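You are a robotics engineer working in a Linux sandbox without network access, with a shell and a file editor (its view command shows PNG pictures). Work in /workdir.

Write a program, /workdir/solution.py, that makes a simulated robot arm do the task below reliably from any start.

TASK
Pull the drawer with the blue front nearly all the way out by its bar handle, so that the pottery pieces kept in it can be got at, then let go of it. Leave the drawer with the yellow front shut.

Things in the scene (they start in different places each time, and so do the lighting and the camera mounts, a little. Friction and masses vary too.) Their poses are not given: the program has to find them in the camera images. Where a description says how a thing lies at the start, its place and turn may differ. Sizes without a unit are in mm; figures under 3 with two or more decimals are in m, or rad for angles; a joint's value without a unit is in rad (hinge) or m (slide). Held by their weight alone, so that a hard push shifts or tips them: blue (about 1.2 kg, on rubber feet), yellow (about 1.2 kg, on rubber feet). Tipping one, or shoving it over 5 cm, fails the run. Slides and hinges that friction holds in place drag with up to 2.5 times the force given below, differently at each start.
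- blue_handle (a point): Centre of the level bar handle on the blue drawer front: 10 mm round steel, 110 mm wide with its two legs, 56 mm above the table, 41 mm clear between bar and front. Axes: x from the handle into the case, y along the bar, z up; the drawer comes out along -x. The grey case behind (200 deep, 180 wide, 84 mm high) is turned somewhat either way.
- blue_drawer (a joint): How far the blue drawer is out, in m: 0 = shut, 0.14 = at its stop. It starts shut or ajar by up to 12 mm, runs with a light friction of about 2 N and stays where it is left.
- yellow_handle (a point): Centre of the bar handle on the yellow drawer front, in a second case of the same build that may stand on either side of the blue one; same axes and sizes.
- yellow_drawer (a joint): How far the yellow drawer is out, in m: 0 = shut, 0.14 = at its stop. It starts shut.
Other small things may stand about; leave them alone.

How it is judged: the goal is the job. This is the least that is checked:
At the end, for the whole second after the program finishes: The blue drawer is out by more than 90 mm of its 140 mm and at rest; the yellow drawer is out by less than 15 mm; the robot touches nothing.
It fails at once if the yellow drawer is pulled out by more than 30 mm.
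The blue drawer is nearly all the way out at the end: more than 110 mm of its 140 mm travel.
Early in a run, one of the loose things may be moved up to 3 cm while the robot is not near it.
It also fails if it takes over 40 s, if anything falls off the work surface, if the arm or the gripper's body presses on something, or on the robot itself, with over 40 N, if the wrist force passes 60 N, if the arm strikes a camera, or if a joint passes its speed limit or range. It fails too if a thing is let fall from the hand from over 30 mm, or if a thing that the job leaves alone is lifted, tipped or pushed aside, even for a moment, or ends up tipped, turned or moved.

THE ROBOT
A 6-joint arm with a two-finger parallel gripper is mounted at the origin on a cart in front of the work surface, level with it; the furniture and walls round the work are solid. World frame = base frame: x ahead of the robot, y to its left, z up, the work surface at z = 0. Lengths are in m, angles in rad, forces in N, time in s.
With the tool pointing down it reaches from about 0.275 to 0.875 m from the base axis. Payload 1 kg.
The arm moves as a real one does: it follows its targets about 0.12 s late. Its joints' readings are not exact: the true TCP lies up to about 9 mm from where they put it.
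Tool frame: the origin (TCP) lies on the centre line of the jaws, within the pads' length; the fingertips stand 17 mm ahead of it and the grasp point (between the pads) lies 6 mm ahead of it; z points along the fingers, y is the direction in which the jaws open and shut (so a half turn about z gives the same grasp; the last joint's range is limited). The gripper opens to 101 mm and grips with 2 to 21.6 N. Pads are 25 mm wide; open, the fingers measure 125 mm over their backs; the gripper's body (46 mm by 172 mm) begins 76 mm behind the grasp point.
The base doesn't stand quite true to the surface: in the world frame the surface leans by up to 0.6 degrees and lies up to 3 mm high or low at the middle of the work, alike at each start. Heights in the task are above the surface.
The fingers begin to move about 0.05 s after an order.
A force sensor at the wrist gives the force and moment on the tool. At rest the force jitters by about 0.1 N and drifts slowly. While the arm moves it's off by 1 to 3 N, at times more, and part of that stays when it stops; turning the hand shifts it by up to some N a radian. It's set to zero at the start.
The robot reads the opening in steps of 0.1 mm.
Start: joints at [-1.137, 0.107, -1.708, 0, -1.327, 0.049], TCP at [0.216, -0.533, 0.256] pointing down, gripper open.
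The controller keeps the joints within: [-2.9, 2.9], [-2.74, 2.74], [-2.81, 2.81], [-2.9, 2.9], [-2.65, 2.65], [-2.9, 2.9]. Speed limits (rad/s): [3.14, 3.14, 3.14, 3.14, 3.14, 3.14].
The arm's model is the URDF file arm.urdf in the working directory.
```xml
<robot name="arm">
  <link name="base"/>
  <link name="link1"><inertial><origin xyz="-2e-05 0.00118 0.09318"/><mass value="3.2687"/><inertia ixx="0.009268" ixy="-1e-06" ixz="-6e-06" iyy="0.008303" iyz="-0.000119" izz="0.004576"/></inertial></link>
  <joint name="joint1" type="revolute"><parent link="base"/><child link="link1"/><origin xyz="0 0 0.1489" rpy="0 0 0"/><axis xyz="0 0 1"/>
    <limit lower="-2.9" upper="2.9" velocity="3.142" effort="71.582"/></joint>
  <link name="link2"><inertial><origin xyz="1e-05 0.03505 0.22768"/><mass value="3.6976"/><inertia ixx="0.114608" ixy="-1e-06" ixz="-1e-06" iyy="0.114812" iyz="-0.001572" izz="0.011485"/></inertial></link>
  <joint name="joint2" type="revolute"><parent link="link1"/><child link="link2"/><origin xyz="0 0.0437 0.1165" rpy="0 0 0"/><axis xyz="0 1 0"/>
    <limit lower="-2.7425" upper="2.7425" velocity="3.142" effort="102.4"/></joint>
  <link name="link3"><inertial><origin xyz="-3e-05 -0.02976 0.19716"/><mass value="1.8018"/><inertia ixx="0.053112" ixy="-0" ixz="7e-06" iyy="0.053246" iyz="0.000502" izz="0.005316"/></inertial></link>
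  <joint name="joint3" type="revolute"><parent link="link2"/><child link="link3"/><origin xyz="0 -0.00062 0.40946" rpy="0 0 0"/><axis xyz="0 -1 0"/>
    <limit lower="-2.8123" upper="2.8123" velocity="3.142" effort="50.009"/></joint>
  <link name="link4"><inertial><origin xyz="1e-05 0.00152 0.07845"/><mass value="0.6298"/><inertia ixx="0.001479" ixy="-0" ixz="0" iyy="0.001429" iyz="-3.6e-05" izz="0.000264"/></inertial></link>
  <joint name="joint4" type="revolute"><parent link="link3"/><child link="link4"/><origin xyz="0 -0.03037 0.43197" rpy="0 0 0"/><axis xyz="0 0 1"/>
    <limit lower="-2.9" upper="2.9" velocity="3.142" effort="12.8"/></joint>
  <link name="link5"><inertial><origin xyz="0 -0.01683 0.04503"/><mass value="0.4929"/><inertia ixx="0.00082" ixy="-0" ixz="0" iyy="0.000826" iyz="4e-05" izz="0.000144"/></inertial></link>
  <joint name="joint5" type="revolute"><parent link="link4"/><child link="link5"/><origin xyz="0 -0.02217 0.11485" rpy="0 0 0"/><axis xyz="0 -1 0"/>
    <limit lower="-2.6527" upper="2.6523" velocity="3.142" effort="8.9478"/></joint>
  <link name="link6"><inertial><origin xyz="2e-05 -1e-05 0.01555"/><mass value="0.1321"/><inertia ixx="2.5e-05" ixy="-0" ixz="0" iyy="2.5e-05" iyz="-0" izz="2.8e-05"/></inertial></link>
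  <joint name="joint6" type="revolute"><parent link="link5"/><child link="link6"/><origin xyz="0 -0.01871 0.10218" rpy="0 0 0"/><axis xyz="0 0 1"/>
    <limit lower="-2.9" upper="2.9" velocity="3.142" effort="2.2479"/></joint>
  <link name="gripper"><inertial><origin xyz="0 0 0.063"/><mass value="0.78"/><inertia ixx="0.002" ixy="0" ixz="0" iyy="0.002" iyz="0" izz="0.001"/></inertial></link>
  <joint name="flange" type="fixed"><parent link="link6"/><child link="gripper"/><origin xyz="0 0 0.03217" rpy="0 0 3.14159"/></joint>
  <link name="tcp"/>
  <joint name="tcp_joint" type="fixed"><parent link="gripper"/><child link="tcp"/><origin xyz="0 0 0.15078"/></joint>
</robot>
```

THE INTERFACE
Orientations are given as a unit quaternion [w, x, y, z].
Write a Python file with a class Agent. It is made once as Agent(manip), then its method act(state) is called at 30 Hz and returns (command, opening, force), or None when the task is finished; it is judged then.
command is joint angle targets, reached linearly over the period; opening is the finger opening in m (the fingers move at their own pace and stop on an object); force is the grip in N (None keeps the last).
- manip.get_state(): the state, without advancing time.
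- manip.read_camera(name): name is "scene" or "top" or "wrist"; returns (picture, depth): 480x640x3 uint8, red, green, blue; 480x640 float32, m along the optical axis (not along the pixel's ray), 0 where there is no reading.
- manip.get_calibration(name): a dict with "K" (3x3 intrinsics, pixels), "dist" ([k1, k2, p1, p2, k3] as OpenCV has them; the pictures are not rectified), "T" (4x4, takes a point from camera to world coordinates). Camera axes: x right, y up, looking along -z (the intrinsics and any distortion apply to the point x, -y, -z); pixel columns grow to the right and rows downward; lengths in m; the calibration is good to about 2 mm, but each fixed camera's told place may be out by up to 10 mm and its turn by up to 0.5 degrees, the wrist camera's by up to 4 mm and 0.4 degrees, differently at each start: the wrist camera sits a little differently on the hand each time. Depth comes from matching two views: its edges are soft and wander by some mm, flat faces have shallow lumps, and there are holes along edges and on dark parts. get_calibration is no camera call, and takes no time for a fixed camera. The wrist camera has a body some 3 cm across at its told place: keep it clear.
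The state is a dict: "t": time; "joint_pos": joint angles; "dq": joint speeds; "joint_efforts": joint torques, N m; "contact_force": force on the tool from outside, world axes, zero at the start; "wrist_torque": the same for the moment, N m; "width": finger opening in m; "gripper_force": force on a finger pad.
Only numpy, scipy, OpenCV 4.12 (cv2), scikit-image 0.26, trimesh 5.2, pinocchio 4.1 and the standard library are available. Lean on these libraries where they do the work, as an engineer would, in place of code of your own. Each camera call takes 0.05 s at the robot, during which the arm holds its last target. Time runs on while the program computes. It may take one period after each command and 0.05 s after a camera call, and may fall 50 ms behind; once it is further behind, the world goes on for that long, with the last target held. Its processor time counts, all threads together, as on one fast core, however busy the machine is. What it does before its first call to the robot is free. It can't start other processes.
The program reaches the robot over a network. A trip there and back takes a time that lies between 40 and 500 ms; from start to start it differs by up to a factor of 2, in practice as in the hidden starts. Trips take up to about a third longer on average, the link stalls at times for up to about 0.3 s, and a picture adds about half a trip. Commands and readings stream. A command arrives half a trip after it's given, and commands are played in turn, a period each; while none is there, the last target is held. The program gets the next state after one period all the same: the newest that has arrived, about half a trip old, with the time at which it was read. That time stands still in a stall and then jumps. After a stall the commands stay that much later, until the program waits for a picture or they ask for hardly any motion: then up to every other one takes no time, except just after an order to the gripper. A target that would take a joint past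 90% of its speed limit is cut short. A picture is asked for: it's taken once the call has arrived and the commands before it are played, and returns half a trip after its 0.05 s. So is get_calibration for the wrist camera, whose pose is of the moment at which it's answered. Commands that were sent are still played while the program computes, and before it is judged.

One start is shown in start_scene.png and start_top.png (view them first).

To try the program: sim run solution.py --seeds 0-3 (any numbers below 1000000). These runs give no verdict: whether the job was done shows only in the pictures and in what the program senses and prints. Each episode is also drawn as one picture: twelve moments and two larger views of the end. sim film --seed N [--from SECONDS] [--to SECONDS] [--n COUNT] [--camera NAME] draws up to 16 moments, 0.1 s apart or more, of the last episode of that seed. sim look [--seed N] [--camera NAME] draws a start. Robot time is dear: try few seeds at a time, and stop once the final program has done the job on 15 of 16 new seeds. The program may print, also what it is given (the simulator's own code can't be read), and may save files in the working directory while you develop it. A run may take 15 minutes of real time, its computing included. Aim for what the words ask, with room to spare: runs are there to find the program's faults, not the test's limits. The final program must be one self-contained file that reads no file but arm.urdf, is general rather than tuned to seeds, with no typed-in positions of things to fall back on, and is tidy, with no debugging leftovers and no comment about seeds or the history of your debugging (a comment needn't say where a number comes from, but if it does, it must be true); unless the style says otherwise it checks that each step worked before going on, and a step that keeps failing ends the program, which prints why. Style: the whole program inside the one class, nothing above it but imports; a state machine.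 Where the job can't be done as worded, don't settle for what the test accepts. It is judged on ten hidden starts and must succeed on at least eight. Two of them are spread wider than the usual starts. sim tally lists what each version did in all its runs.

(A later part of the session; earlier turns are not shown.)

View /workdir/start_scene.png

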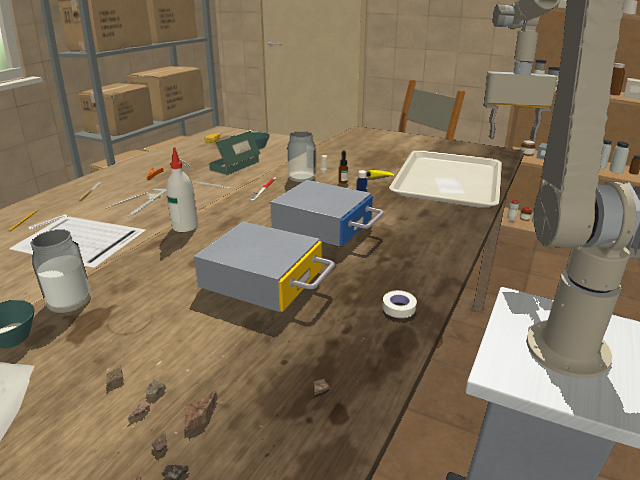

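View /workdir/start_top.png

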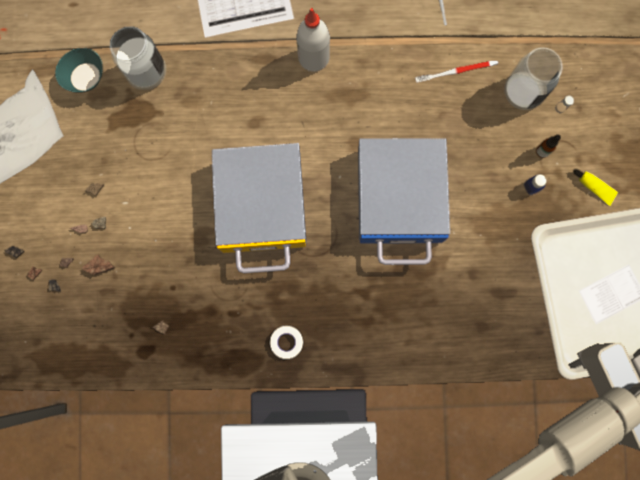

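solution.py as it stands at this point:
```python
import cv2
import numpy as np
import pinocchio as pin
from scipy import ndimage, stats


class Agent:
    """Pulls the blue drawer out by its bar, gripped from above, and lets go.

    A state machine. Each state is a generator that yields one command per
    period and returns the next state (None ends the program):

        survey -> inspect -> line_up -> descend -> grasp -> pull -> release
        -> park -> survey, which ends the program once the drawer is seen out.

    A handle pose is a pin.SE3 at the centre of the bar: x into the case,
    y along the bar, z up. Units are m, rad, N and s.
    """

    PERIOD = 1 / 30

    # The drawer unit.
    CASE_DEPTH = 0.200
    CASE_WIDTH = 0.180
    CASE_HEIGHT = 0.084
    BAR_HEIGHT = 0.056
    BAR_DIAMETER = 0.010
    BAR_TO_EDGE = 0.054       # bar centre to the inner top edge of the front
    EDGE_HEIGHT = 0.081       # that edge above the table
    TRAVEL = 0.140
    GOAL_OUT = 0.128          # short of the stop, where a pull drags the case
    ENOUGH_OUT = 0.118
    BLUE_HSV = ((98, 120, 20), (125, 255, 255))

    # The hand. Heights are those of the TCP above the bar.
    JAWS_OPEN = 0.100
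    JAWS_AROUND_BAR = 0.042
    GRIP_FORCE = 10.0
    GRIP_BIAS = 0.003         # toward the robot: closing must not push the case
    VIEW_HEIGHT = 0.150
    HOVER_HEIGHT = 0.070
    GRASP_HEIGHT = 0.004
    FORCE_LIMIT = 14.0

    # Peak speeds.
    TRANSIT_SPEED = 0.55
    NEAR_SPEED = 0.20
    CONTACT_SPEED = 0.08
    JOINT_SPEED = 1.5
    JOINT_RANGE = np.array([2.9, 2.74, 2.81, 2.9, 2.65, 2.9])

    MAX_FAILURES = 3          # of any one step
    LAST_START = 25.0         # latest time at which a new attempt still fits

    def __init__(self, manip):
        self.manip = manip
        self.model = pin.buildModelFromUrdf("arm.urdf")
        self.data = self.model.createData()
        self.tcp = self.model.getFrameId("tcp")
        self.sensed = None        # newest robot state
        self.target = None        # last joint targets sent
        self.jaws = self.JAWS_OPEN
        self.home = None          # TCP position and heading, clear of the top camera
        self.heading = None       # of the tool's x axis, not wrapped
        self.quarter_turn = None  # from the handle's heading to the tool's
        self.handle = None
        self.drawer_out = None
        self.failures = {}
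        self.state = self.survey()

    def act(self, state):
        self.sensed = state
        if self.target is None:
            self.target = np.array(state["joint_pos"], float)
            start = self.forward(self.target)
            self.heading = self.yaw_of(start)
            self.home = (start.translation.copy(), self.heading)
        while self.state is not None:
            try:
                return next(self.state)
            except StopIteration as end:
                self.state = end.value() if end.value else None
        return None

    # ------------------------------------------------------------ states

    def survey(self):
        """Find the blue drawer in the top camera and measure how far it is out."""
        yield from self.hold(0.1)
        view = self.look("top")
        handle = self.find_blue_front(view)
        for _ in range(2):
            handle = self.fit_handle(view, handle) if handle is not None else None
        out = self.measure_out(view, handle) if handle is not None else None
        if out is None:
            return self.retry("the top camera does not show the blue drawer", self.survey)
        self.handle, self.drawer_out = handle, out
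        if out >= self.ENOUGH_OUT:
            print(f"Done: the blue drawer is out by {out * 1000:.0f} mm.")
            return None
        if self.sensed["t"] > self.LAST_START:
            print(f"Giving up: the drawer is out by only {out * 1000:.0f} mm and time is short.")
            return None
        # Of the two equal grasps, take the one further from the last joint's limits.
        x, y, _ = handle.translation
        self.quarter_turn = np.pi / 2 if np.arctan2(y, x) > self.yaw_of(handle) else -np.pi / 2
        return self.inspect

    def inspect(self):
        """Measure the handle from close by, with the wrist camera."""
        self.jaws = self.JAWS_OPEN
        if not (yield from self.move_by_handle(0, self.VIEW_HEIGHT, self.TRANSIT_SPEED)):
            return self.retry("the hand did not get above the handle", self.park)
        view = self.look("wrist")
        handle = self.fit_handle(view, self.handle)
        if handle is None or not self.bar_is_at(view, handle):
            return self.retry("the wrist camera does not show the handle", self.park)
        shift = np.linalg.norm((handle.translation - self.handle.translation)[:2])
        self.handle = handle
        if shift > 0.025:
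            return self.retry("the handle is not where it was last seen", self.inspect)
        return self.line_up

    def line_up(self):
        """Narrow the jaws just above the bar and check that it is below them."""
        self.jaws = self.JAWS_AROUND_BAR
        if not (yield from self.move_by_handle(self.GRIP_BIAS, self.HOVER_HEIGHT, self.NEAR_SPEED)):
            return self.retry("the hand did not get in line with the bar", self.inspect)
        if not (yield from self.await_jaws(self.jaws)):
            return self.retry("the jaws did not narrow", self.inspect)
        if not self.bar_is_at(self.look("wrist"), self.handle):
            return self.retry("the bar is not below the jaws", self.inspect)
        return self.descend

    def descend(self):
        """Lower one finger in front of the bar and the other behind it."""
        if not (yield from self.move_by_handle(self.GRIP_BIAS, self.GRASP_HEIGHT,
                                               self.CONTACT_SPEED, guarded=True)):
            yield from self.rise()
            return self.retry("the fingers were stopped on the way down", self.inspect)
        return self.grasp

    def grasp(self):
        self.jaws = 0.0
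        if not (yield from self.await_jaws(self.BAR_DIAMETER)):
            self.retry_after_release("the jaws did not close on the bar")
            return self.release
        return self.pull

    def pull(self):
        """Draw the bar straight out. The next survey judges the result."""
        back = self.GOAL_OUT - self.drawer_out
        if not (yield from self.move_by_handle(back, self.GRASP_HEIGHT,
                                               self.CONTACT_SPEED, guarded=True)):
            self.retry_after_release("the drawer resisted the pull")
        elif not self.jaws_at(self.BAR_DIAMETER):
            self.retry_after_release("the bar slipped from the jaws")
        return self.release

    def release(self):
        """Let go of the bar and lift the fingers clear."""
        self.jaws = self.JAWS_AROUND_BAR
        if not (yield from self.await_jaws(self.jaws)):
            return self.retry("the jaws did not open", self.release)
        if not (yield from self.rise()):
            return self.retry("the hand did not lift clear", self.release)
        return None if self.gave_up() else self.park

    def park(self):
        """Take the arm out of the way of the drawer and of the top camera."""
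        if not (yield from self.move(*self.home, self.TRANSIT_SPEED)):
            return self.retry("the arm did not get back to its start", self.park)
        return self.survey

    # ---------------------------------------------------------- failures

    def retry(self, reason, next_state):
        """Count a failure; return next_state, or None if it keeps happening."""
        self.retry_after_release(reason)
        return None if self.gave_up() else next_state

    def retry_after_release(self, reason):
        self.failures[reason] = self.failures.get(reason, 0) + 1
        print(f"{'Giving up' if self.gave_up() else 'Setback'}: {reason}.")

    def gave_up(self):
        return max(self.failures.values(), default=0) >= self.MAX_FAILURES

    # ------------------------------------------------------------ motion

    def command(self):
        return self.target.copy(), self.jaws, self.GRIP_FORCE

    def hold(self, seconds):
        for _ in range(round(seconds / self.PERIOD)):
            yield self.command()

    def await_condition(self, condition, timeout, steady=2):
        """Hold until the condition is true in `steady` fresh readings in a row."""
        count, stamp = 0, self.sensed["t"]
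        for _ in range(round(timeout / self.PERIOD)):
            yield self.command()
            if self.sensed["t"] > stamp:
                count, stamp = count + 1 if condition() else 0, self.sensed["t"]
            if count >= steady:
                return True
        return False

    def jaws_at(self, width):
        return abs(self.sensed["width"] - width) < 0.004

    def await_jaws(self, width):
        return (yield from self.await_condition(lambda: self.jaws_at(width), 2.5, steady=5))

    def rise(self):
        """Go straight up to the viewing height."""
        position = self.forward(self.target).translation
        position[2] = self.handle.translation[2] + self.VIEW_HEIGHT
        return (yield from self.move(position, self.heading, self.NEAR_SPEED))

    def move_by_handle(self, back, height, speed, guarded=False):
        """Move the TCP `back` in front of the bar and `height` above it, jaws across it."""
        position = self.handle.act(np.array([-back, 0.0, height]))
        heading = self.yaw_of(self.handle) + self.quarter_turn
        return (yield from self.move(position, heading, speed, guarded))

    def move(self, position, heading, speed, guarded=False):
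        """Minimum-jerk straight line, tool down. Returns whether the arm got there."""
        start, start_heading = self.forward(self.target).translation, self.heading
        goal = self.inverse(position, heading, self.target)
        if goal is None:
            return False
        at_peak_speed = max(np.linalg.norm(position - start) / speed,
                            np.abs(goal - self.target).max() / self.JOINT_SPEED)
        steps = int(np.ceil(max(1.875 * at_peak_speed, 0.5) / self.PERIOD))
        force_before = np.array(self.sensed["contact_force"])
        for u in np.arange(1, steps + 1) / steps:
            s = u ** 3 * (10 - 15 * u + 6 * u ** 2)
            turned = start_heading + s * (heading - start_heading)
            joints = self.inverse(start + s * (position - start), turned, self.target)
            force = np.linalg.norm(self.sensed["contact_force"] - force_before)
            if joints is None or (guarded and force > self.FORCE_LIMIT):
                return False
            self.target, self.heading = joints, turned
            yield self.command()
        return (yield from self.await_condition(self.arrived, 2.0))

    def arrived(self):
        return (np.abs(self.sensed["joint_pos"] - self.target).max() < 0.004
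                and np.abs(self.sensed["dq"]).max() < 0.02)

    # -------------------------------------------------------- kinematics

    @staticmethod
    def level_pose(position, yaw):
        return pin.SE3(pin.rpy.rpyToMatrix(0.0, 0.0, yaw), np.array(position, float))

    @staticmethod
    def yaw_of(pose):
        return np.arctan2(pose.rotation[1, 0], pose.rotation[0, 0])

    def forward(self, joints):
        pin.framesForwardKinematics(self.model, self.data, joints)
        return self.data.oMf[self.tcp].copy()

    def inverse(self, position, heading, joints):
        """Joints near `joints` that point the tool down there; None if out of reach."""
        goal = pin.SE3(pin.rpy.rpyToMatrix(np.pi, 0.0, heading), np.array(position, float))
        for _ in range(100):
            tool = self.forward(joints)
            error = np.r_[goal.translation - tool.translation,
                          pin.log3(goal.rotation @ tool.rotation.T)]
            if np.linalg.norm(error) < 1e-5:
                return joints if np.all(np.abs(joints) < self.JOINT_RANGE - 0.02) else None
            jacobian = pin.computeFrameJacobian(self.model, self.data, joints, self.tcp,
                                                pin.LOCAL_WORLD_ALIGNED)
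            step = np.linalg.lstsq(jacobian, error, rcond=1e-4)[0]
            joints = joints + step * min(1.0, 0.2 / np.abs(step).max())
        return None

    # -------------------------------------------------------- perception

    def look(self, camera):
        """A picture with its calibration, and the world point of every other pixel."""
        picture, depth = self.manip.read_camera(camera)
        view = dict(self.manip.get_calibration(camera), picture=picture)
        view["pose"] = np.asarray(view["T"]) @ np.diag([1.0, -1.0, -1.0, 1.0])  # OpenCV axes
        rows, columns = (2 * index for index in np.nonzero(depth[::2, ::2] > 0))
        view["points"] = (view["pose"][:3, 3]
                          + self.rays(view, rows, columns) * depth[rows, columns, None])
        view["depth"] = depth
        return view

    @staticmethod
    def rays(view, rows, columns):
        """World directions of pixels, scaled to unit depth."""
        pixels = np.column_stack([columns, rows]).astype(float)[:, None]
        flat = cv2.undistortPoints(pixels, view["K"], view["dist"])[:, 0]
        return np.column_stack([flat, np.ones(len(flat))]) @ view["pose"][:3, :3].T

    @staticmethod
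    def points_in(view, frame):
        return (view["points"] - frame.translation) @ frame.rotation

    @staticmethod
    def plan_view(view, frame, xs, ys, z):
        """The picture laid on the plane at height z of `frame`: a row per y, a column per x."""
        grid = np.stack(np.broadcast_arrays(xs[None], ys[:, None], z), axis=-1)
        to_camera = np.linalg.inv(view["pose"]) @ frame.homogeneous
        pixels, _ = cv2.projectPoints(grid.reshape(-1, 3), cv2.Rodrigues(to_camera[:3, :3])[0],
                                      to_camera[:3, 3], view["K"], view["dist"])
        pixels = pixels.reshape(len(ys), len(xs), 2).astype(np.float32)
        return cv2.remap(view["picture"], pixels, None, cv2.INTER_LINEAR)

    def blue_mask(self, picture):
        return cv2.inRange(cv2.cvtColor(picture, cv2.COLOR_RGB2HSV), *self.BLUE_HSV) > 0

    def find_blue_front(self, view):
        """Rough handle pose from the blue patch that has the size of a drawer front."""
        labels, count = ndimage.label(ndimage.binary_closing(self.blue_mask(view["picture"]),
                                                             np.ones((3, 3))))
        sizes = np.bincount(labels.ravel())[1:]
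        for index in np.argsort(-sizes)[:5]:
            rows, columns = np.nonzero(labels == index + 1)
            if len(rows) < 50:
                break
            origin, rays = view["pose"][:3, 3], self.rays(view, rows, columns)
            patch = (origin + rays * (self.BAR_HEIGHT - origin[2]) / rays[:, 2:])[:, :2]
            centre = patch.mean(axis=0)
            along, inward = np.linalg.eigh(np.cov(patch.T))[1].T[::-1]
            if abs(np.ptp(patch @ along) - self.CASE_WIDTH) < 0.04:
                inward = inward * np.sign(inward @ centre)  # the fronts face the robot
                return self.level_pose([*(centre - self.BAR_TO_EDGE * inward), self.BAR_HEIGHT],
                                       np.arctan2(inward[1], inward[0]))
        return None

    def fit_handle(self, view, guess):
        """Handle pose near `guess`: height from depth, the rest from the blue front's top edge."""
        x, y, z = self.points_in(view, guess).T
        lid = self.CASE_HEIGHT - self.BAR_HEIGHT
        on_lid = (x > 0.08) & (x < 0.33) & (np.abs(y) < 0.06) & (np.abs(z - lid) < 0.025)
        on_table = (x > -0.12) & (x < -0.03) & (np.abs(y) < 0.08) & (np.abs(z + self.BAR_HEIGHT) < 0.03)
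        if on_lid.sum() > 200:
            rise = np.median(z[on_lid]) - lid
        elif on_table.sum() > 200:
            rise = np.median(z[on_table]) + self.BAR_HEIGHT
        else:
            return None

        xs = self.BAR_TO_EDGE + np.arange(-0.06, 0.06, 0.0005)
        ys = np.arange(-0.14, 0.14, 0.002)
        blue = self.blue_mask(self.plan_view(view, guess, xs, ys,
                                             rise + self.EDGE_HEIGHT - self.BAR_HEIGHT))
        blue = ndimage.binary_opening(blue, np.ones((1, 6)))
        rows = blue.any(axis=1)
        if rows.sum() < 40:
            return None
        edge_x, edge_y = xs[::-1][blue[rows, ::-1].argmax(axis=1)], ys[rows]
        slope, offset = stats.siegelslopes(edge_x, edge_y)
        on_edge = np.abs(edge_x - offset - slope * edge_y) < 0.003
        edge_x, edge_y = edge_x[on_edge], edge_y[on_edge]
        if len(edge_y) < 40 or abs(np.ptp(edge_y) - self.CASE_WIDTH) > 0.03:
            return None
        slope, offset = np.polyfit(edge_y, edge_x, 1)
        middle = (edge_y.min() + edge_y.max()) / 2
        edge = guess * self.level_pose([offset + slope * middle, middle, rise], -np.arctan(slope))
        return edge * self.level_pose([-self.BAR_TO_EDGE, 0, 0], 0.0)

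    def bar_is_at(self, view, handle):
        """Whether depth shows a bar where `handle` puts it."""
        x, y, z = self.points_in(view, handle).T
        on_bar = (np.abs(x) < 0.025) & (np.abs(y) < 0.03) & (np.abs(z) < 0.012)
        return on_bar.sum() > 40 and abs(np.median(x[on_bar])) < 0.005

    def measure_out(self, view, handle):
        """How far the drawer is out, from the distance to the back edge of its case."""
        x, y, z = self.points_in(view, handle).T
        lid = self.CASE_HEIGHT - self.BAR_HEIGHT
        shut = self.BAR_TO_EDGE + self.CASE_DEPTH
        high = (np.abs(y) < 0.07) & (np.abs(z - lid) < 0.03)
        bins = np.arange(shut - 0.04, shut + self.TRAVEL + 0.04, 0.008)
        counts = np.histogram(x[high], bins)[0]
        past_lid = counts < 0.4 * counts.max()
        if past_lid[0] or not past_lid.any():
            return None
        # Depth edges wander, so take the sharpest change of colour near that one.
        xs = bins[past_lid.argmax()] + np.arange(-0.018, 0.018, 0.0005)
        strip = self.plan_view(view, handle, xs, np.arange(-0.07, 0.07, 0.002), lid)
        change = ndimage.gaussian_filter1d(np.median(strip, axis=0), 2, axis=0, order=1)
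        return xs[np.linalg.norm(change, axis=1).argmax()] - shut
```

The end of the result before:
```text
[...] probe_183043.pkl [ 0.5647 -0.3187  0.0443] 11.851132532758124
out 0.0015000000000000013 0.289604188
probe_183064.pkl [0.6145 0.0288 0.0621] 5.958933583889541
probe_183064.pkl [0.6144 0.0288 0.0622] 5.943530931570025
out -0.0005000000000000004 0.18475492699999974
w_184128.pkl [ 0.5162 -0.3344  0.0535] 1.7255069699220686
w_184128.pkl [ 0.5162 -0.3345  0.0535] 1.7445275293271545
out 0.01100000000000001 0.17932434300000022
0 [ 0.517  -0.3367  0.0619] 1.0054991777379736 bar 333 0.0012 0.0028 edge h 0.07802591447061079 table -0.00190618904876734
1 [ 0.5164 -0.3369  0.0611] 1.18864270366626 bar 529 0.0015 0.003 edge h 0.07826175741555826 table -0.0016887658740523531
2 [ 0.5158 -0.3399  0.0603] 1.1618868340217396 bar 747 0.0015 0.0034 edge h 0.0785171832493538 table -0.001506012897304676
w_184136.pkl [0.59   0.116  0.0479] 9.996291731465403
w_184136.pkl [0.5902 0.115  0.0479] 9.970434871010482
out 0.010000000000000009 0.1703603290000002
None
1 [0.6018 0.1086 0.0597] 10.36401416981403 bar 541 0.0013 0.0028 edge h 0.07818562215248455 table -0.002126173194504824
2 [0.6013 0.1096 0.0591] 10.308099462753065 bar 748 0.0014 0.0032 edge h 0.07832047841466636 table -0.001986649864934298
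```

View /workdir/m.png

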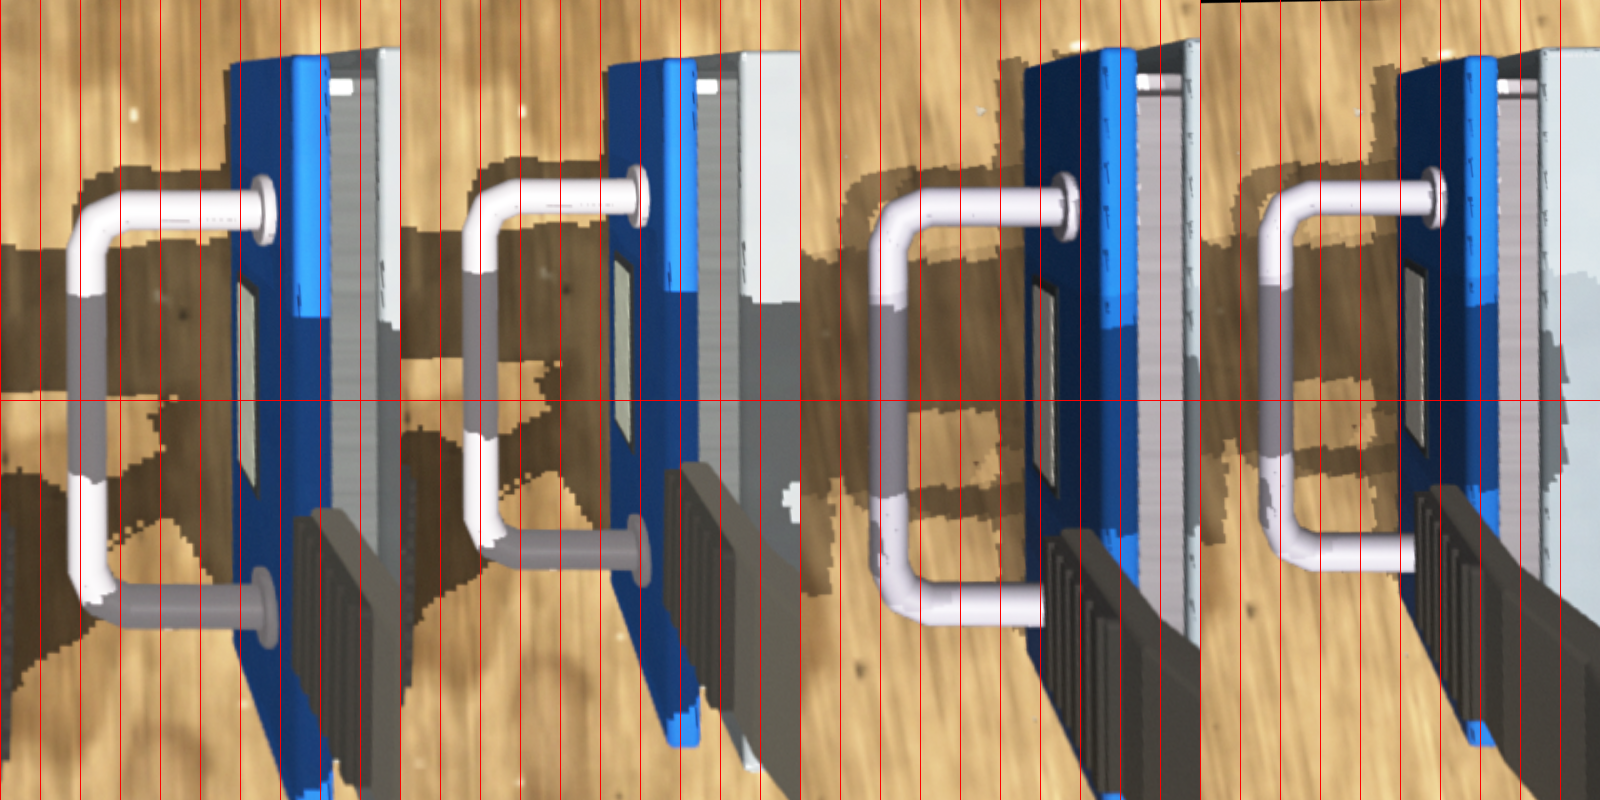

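```bash
cd /workdir; python - <<'E'
s=open('solution.py').read()
s=s.replace("BAR_TO_EDGE = 0.054","BAR_TO_EDGE = 0.053").replace("EDGE_HEIGHT = 0.081","EDGE_HEIGHT = 0.080")
s=s.replace("retry_after_release","note_failure")
s=s.replace("    VIEW_HEIGHT = 0.150\n","    VIEW_AHEAD = 0.020        # past the bar: the open fingers then do not hide the front\n    VIEW_HEIGHT = 0.150\n")
s=s.replace("self.move_by_handle(0, self.VIEW_HEIGHT, self.TRANSIT_SPEED)):","self.move_by_handle(-self.VIEW_AHEAD, self.VIEW_HEIGHT,\n                                               self.TRANSIT_SPEED)):")
s=s.replace('        view["depth"] = depth\n','')
s=s.replace("labels, count =","labels, _ =").replace("""ndimage.binary_closing(self.blue_mask(view["picture"]),
                                                             np.ones((3, 3))))""","""ndimage.binary_closing(self.blue_mask(view["picture"]),
                                                         np.ones((3, 3))))""")
open('solution.py','w').write(s)
E
cat > wrap.txt <<'E'

import pickle,time
_A=Agent
class Agent(_A):
    def __init__(s,m):
        super().__init__(m); s.log=[]; s.views=[]; s.nm=None; s.F=[]
    def look(s,c):
        v=super().look(c); s.views.append((c,v)); return v
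    def fit_handle(s,v,g):
        h=super().fit_handle(v,g); print('  fit',s.views[-1][0],None if h is None else (h.translation.round(4).tolist(),round(float(np.degrees(s.yaw_of(h))),2))); return h
    def bar_is_at(s,v,h):
        x,y,z=s.points_in(v,h).T; b=(abs(x)<.025)&(abs(y)<.03)&(abs(z)<.012); print('  bar',b.sum(),np.median(x[b]).round(4),np.median(z[b]).round(4)); return super().bar_is_at(v,h)
    def act(s,st):
        r=super().act(st); n=s.state.__name__ if s.state else None
        s.log.append((n,st,r)); s.F.append(st['contact_force'])
        if n!=s.nm:
            F=np.array(s.F)@(s.handle.rotation if s.handle is not None else np.eye(3))
            if s.nm in('descend','grasp','pull','release'): print('   F',F.min(0).round(1),F.max(0).round(1),'w',round(st['width'],4))
            print(round(st['t'],2),n,(s.drawer_out,s.quarter_turn) if n=='inspect' else ''); s.nm=n; s.F=[]
        if r is None: pickle.dump((s.log,s.views),open('runs/r_%d.pkl'%(time.time()*10%1e7),'wb'))
        return r
E
mkdir -p runs; cat solution.py wrap.txt > dev.py; sim run dev.py --seeds 0-2
```

```text
seed 0: ran (16.1 s, 0.14 s of it while the program computed)
  peaks (forces smoothed over 0.04 s; joint_speed as a share of its limit): {'wrist_N': 6.95, 'joint_speed': 0.47}
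  printed:
    0.0 survey 
      fit top ([0.6158, 0.0288, 0.0619], 5.96)
      fit top ([0.6158, 0.0288, 0.0619], 5.97)
    0.06 inspect (np.float64(-0.0010000000000000009), -1.5707963267948966)
      fit wrist ([0.6158, 0.0267, 0.0628], 6.07)
      bar 340 0.0002 0.0016
    2.92 line_up 
      bar 691 -0.0015 0.0018
    4.51 descend 
       F [ 0.4 -0.9 -0.5] [1.3 0.2 0.4] w 0.042
    6.47 grasp 
       F [ 0.6 -0.4 -2.6] [4.1 0.  0. ] w 0.0097
    7.01 pull 
       F [ 3.7 -1.6 -6.3] [ 5.5  0.2 -1.7] w 0.0097
    10.04 release 
       F [-0.7 -1.5 -6.1] [4.  0.5 1.1] w 0.042
    12.18 park 
    14.47 survey 
      fit top ([0.4871, 0.0157, 0.0632], 5.9)
      fit top ([0.4871, 0.0157, 0.0632], 5.93)
    Done: the blue drawer is out by 128 mm.
    14.57 None 
seed 1: ran (14.18 s, 0.05 s of it while the program computed)
  peaks (forces smoothed over 0.04 s; joint_speed as a share of its limit): {'wrist_N': 5.81, 'joint_speed': 0.4}
  printed:
    0.0 survey 
      fit top ([0.5656, -0.3174, 0.0448], 11.89)
      fit top ([0.5658, -0.3184, 0.0447], 11.84)
    0.05 inspect (np.float64(0.0015000000000000013), -1.5707963267948966)
      fit wrist ([0.5766, -0.3381, 0.0597], 11.35)
      bar 419 -0.0012 0.0027
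    2.08 line_up 
      bar 665 -0.0017 0.0023
    3.52 descend 
       F [-0.9 -0.6 -0.6] [0.5 0.5 0.7] w 0.042
    5.53 grasp 
       F [-2.5 -0.6 -0.3] [-0.1  0.4  1.1] w 0.0097
    6.06 pull 
       F [-1.8 -1.9 -4.6] [4.4 0.4 1.8] w 0.0097
    9.03 release 
       F [-0.7 -0.9 -4.6] [3.3 1.  1. ] w 0.042
    11.19 park 
    12.53 survey 
      fit top ([0.4445, -0.3411, 0.045], 12.08)
      fit top ([0.4445, -0.3411, 0.0449], 12.1)
    Done: the blue drawer is out by 124 mm.
    12.62 None 
seed 2: ran (16.43 s, 0.09 s of it while the program computed)
  peaks (forces smoothed over 0.04 s; joint_speed as a share of its limit): {'wrist_N': 6.06, 'joint_speed': 0.51}
  printed:
    0.0 survey 
      fit top ([0.4955, 0.1603, 0.0662], 5.02)
      fit top ([0.4954, 0.1612, 0.0662], 5.11)
    0.06 inspect (np.float64(0.0040000000000000036), 1.5707963267948966)
      fit wrist ([0.4952, 0.1566, 0.0624], 4.7)
      bar 330 -0.0003 0.0016
    3.12 line_up 
      bar 653 -0.0014 0.0016
    4.67 descend 
       F [-1.8  0.3 -0.4] [-0.5  1.5  0.5] w 0.042
    6.61 grasp 
       F [-1.6  0.7 -1.2] [-0.2  1.1  0.2] w 0.0097
    7.14 pull 
       F [-0.2 -0.3 -5.3] [ 3.1  1.5 -0.4] w 0.0097
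    10.07 release 
       F [-2.  -0.  -5.3] [2.  1.6 0.8] w 0.042
    12.21 park 
    14.81 survey 
      fit top ([0.3736, 0.1495, 0.065], 4.71)
      fit top ([0.3736, 0.1495, 0.065], 4.74)
    Done: the blue drawer is out by 127 mm.
    14.91 None 
seed 0 drawn, picture: /workdir/pics/film_7_0.png
seed 1 drawn, picture: /workdir/pics/film_7_1.png
seed 2 drawn, picture: /workdir/pics/film_7_2.png
3 run
```

View /workdir/pics/film_7_2.png

```bash
cd /workdir; python -c "
import pickle,glob,cv2,numpy as np
r=[]
for f in sorted(glob.glob('runs/*')):
    l,v=pickle.load(open(f,'rb')); r.append(np.hstack([x[1]['picture'][...,::-1] for x in v[1:]]))
    print([ (s['contact_force'].round(1).tolist()) for n,s,c in l if n=='pull'][::10])
cv2.imwrite('m.png',np.vstack(r))"
```

View /workdir/m.png

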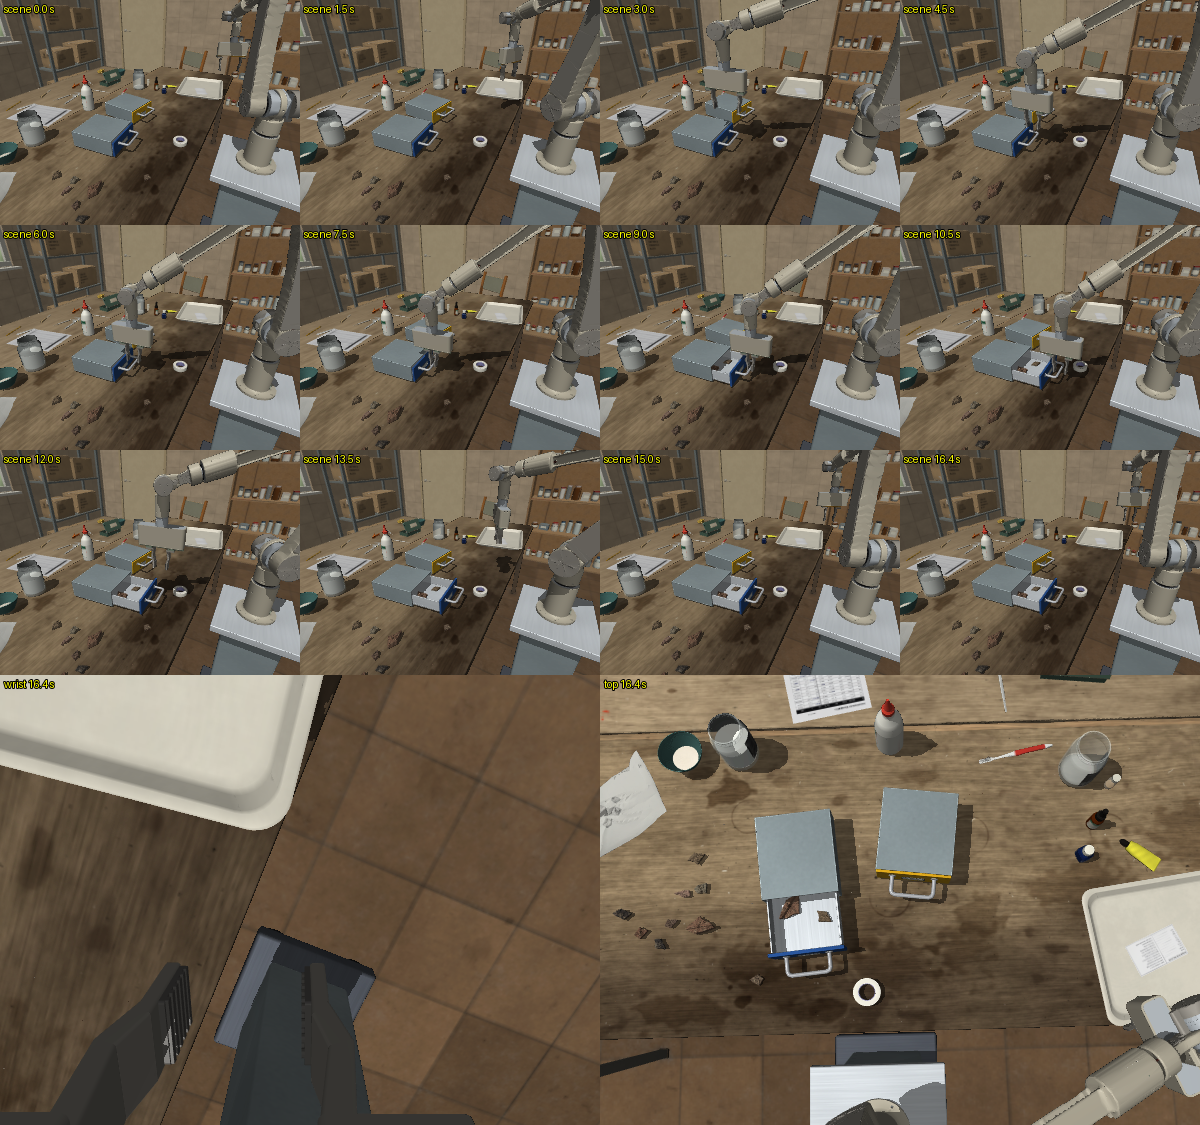

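```text
[[-1.8, -1.0, 0.8], [-1.7, -0.4, 1.0], [1.6, -0.0, 0.5], [3.9, -0.3, -1.7], [3.6, -1.0, -2.2], [4.1, -0.7, -2.5], [3.2, 0.6, -3.1], [3.5, -0.3, -3.5], [3.4, -0.2, -4.3]]
[[3.6, 0.0, -1.3], [4.1, 0.1, -2.1], [4.1, 0.2, -1.9], [4.3, -0.2, -2.3], [4.3, -0.4, -2.2], [4.7, -0.6, -4.2], [4.5, -0.4, -4.2], [4.6, 0.0, -5.5], [3.9, -0.3, -5.3], [3.9, 0.2, -6.3]]
[[-0.2, 0.9, -0.5], [-0.0, 1.0, -1.0], [1.6, 1.1, -1.8], [2.3, 1.3, -2.1], [3.1, 0.6, -2.7], [2.6, 0.5, -3.4], [2.6, 0.2, -4.4], [2.5, 0.4, -4.6], [2.0, 0.4, -5.3]]
```

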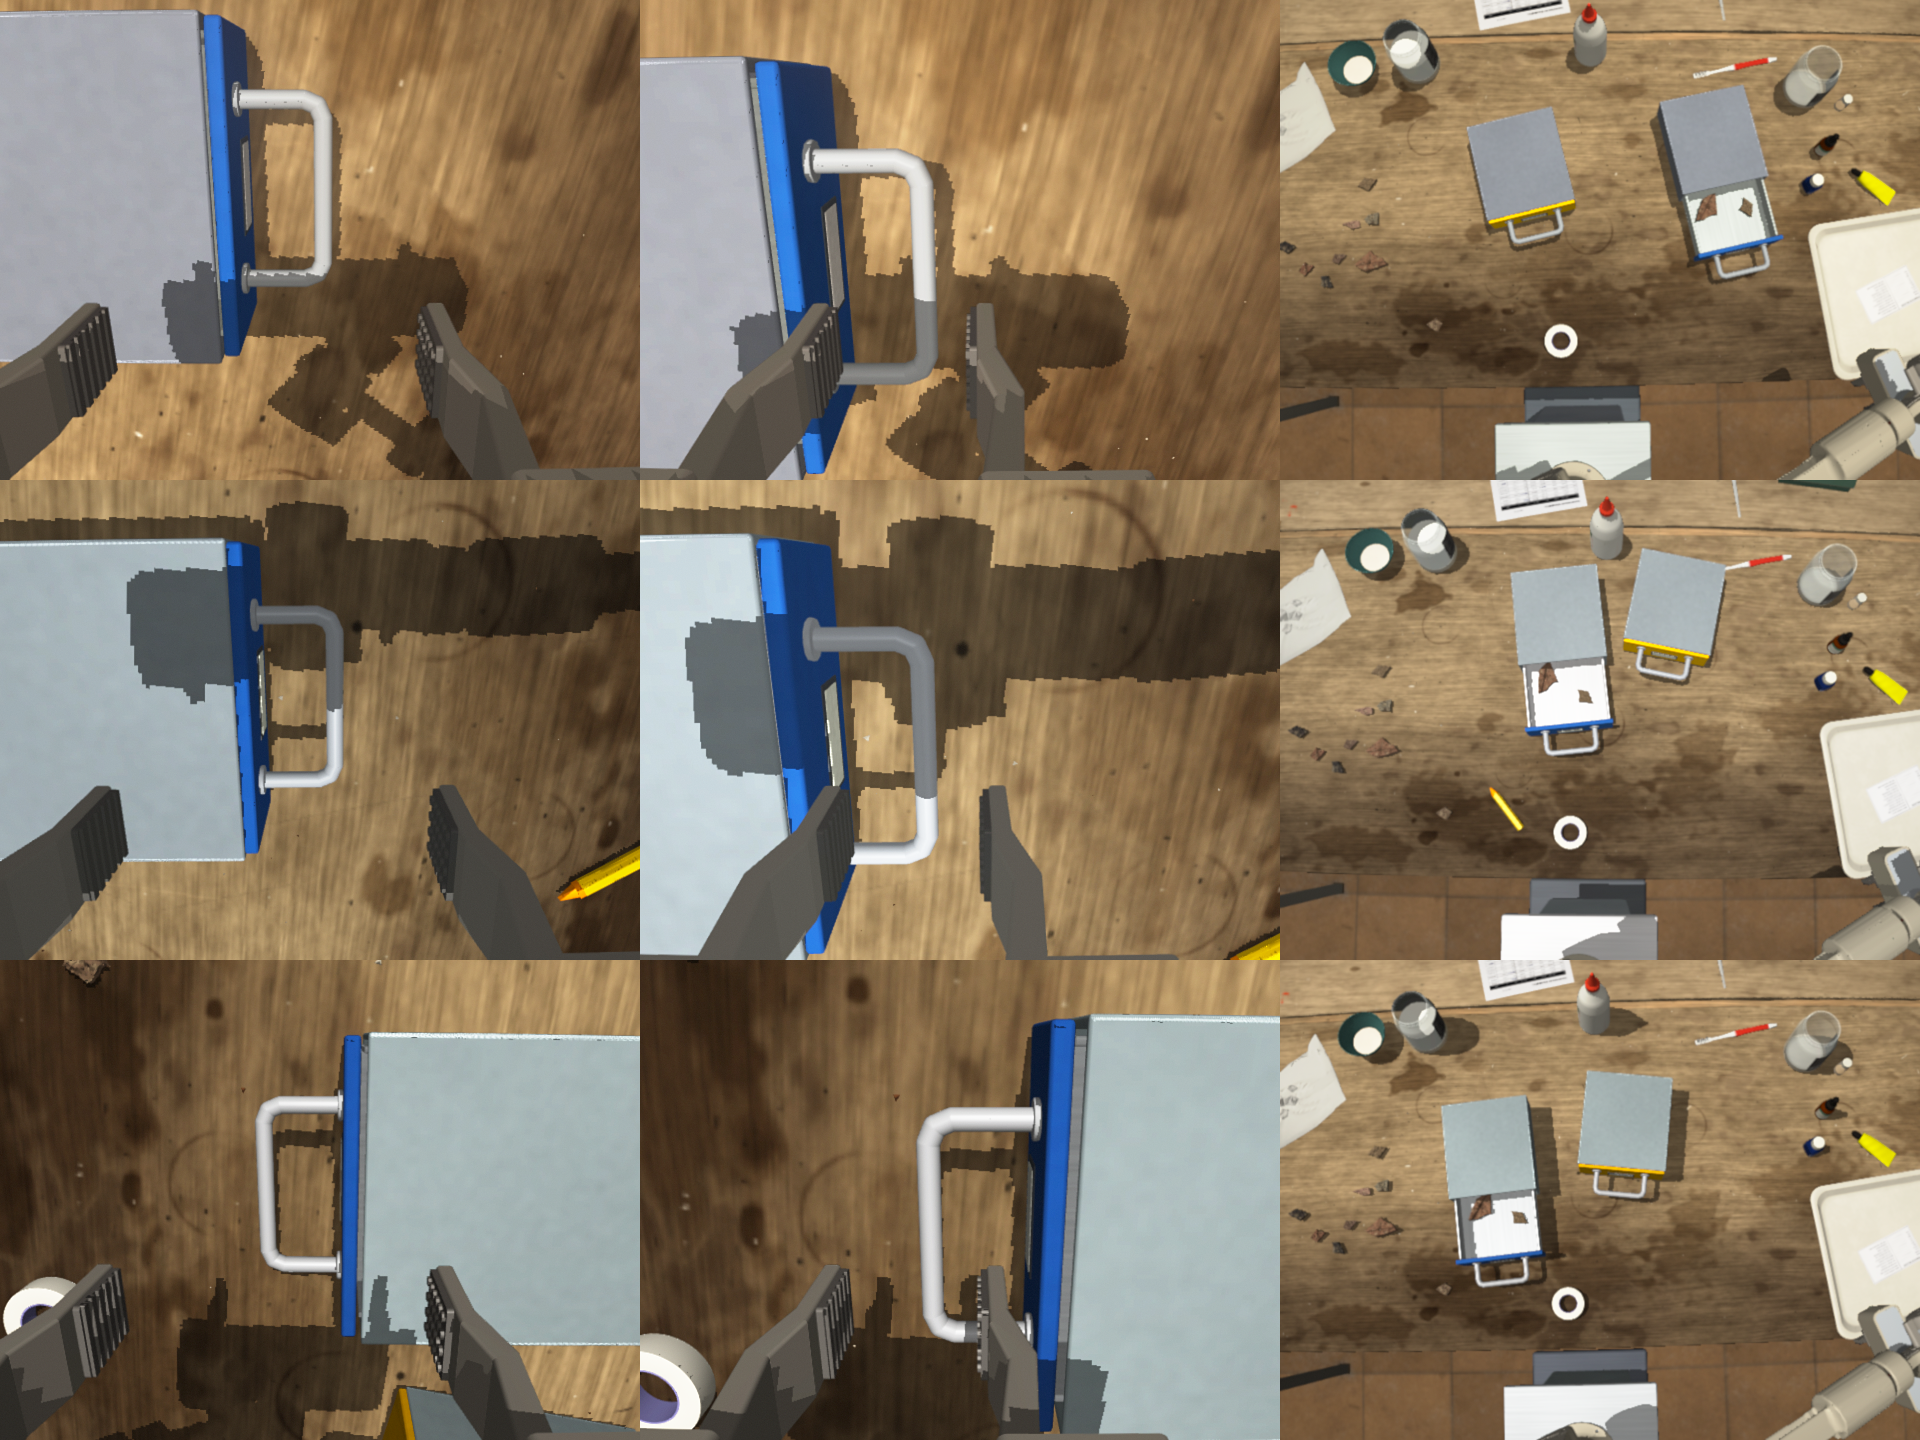

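```bash
cd /workdir; python - <<'E'
s=open('solution.py').read()
def rep(a,b):
    global s
    assert s.count(a)==1,a
    s=s.replace(a,b)
rep("VIEW_HEIGHT = 0.150","VIEW_HEIGHT = 0.170")
rep("    FORCE_LIMIT = 14.0\n","    FORCE_LIMIT = 14.0\n    GIVE_RATE = 0.0005        # m/s per N across the pull, so as not to lift or slew the case\n    MAX_GIVE = 0.005\n")
rep("        self.drawer_out = None\n","        self.drawer_out = None\n        self.free_force = None    # force reading with the hand touching nothing\n")
rep("if shift > 0.025:","if shift > 0.02:")
rep("abs(np.ptp(edge_y) - self.CASE_WIDTH) > 0.03:","np.ptp(edge_y) > self.CASE_WIDTH + 0.03:")
rep('''behind it."""
''','''behind it."""
        self.free_force = np.array(self.sensed["contact_force"])
''')
rep('''    def grasp(self):
''','''    def grasp(self):
        """Close the jaws and check that they stop on the bar."""
        self.free_force = np.array(self.sensed["contact_force"])
''')
rep('''        if not (yield from self.move_by_handle(back, self.GRASP_HEIGHT,
                                               self.CONTACT_SPEED, guarded=True)):''','''        if not (yield from self.move_by_handle(back, self.GRASP_HEIGHT, self.CONTACT_SPEED,
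                                               guarded=True, giving=True)):''')
rep("def move_by_handle(self, back, height, speed, guarded=False):","def move_by_handle(self, back, height, speed, **options):")
rep("heading, speed, guarded))","heading, speed, **options))")
rep('''speed, guarded=False):
        """Minimum-jerk straight line, tool down. Returns whether the arm got there."""
''','''speed, guarded=False, giving=False):
        """Minimum-jerk straight line, tool down. Returns whether the arm got there.

        guarded: stop at FORCE_LIMIT. giving: also drift with forces across the drawer's slide.
        """
''')
rep('''        force_before = np.array(self.sensed["contact_force"])
''','''        give = np.zeros(3)
''')
rep('''            s = u ** 3''','''            force = self.sensed["contact_force"] - self.free_force if guarded else np.zeros(3)
            if giving:
                across = self.handle.rotation[:, 1:]
                give += self.GIVE_RATE * self.PERIOD * across @ (force @ across)
                give = np.clip(give, -self.MAX_GIVE, self.MAX_GIVE)
            s = u ** 3''')
rep("(position - start), turned","(position - start) + give, turned")
rep('''            force = np.linalg.norm(self.sensed["contact_force"] - force_before)
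            if joints is None or (guarded and force > self.FORCE_LIMIT):''','''            if joints is None or np.linalg.norm(force) > self.FORCE_LIMIT:''')
open('solution.py','w').write(s)
E
cat solution.py wrap.txt > dev.py; sim run dev.py --seeds 0,4 
# fault injection: first grasp misses (too high), first real pull stops short
cat dev.py - > fault.py <<'E'
_B=Agent
class Agent(_B):
    n=0
    def descend(s):
        s.n+=1
        if s.n==1: s.GOAL_OUT=0.08
        else: s.GOAL_OUT=_A.GOAL_OUT
        if s.n==1: s.handle=s.handle*s.level_pose([0,0,0],0.03)
        return (yield from super().descend())
E
sim run fault.py --seeds 6
```

```text
seed 0: ran (16.29 s, 0.06 s of it while the program computed)
  peaks (forces smoothed over 0.04 s; joint_speed as a share of its limit): {'wrist_N': 3.81, 'joint_speed': 0.48}
  printed:
    0.0 survey 
      fit top ([0.6158, 0.0288, 0.0619], 5.96)
      fit top ([0.6158, 0.0288, 0.0619], 5.97)
    0.06 inspect (np.float64(-0.0010000000000000009), -1.5707963267948966)
      fit wrist ([0.6159, 0.0268, 0.0629], 5.99)
      bar 290 0.0001 0.0012
    2.83 line_up 
      bar 684 -0.0018 0.0014
    4.46 descend 
       F [ 0.3 -0.8 -0.5] [1.3 0.2 0.4] w 0.042
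    6.39 grasp 
       F [ 0.7 -0.4 -2.3] [ 3.4  0.  -0. ] w 0.0097
    6.92 pull 
       F [ 3.  -2.  -1.7] [ 5.3  0.1 -0.1] w 0.0097
    9.96 release 
       F [-0.1 -1.3 -1.8] [4.2 0.3 0.7] w 0.042
    12.29 park 
    14.59 survey 
      fit top ([0.4877, 0.0145, 0.0636], 6.03)
      fit top ([0.4876, 0.0155, 0.0637], 6.07)
    Done: the blue drawer is out by 128 mm.
    14.69 None 
seed 4: ran (17.0 s, 0.24 s of it while the program computed)
  peaks (forces smoothed over 0.04 s; joint_speed as a share of its limit): {'wrist_N': 3.69, 'joint_speed': 0.42}
  printed:
    0.0 survey 
      fit top ([0.5911, 0.1162, 0.0485], 10.05)
      fit top ([0.5913, 0.1153, 0.0485], 9.97)
    0.05 inspect (np.float64(0.009500000000000008), 1.5707963267948966)
      fit wrist ([0.6032, 0.113, 0.0602], 10.28)
      bar 334 -0.0001 0.0024
    3.27 line_up 
      bar 659 -0.0007 0.0016
    5.09 descend 
       F [ 2.5  0.7 -0.6] [3.7 1.8 0.3] w 0.042
    7.07 grasp 
       F [ 2.7  0.8 -3. ] [5.8 1.4 0.1] w 0.0097
    7.6 pull 
       F [ 5.1  0.2 -1.8] [7.6 1.9 0.4] w 0.0097
    10.4 release 
       F [ 2.2  0.1 -1.2] [6.1 1.7 0.7] w 0.042
    12.73 park 
    15.3 survey 
      fit top ([0.4751, 0.0949, 0.0487], 9.93)
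      fit top ([0.4749, 0.0958, 0.0485], 9.99)
    Done: the blue drawer is out by 128 mm.
    15.4 None 
seed 0 drawn, picture: /workdir/pics/film_9_0.png
seed 4 drawn, picture: /workdir/pics/film_9_4.png
2 run
seed 6: ran (28.53 s, 0.17 s of it while the program computed)
  peaks (forces smoothed over 0.04 s; joint_speed as a share of its limit): {'wrist_N': 4.54, 'joint_speed': 0.48}
  printed:
    0.0 survey 
      fit top ([0.4829, 0.1362, 0.0551], 20.79)
      fit top ([0.4829, 0.1363, 0.0551], 20.78)
    0.07 inspect (np.float64(0.0010000000000000009), -1.5707963267948966)
      fit wrist ([0.4893, 0.1372, 0.0657], 20.11)
      bar 343 -0.0002 0.0019
    2.95 line_up 
      bar 642 -0.0013 0.0016
    4.48 descend 
       F [-0.7 -0.5 -0.5] [0.5 0.7 0.7] w 0.042
    6.39 grasp 
       F [-1.3 -0.5 -3.8] [ 3.5  0.2 -0. ] w 0.0098
    6.92 pull 
       F [ 2.9 -0.1 -2.2] [4.1 1.8 0.6] w 0.0098
    8.83 release 
       F [-0.6 -1.  -1. ] [3.3 1.  1.2] w 0.042
    11.12 park 
    13.63 survey 
      fit top ([0.4092, 0.1066, 0.0549], 21.17)
      fit top ([0.4092, 0.1066, 0.055], 21.17)
    13.73 inspect (np.float64(0.07950000000000007), -1.5707963267948966)
      fit wrist ([0.4159, 0.1077, 0.0656], 20.5)
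      bar 307 -0.0004 0.0016
    16.49 line_up 
      bar 635 -0.0012 0.0013
    18.18 descend 
       F [-0.5 -0.3 -0.5] [0.5 0.8 0.6] w 0.042
    20.15 grasp 
       F [-0.1  0.1 -3.7] [3.3 0.5 0.3] w 0.0097
    20.82 pull 
       F [ 2.8 -0.1 -2.7] [4.3 1.  0.4] w 0.0097
    22.16 release 
       F [-0.8 -0.5 -1. ] [3.3 0.9 1.5] w 0.042
    24.45 park 
    26.86 survey 
      fit top ([0.3641, 0.0893, 0.0547], 21.05)
      fit top ([0.3641, 0.0893, 0.0546], 21.06)
    Done: the blue drawer is out by 128 mm.
    26.95 None 
seed 6 drawn, picture: /workdir/pics/film_10_6.png
1 run
```

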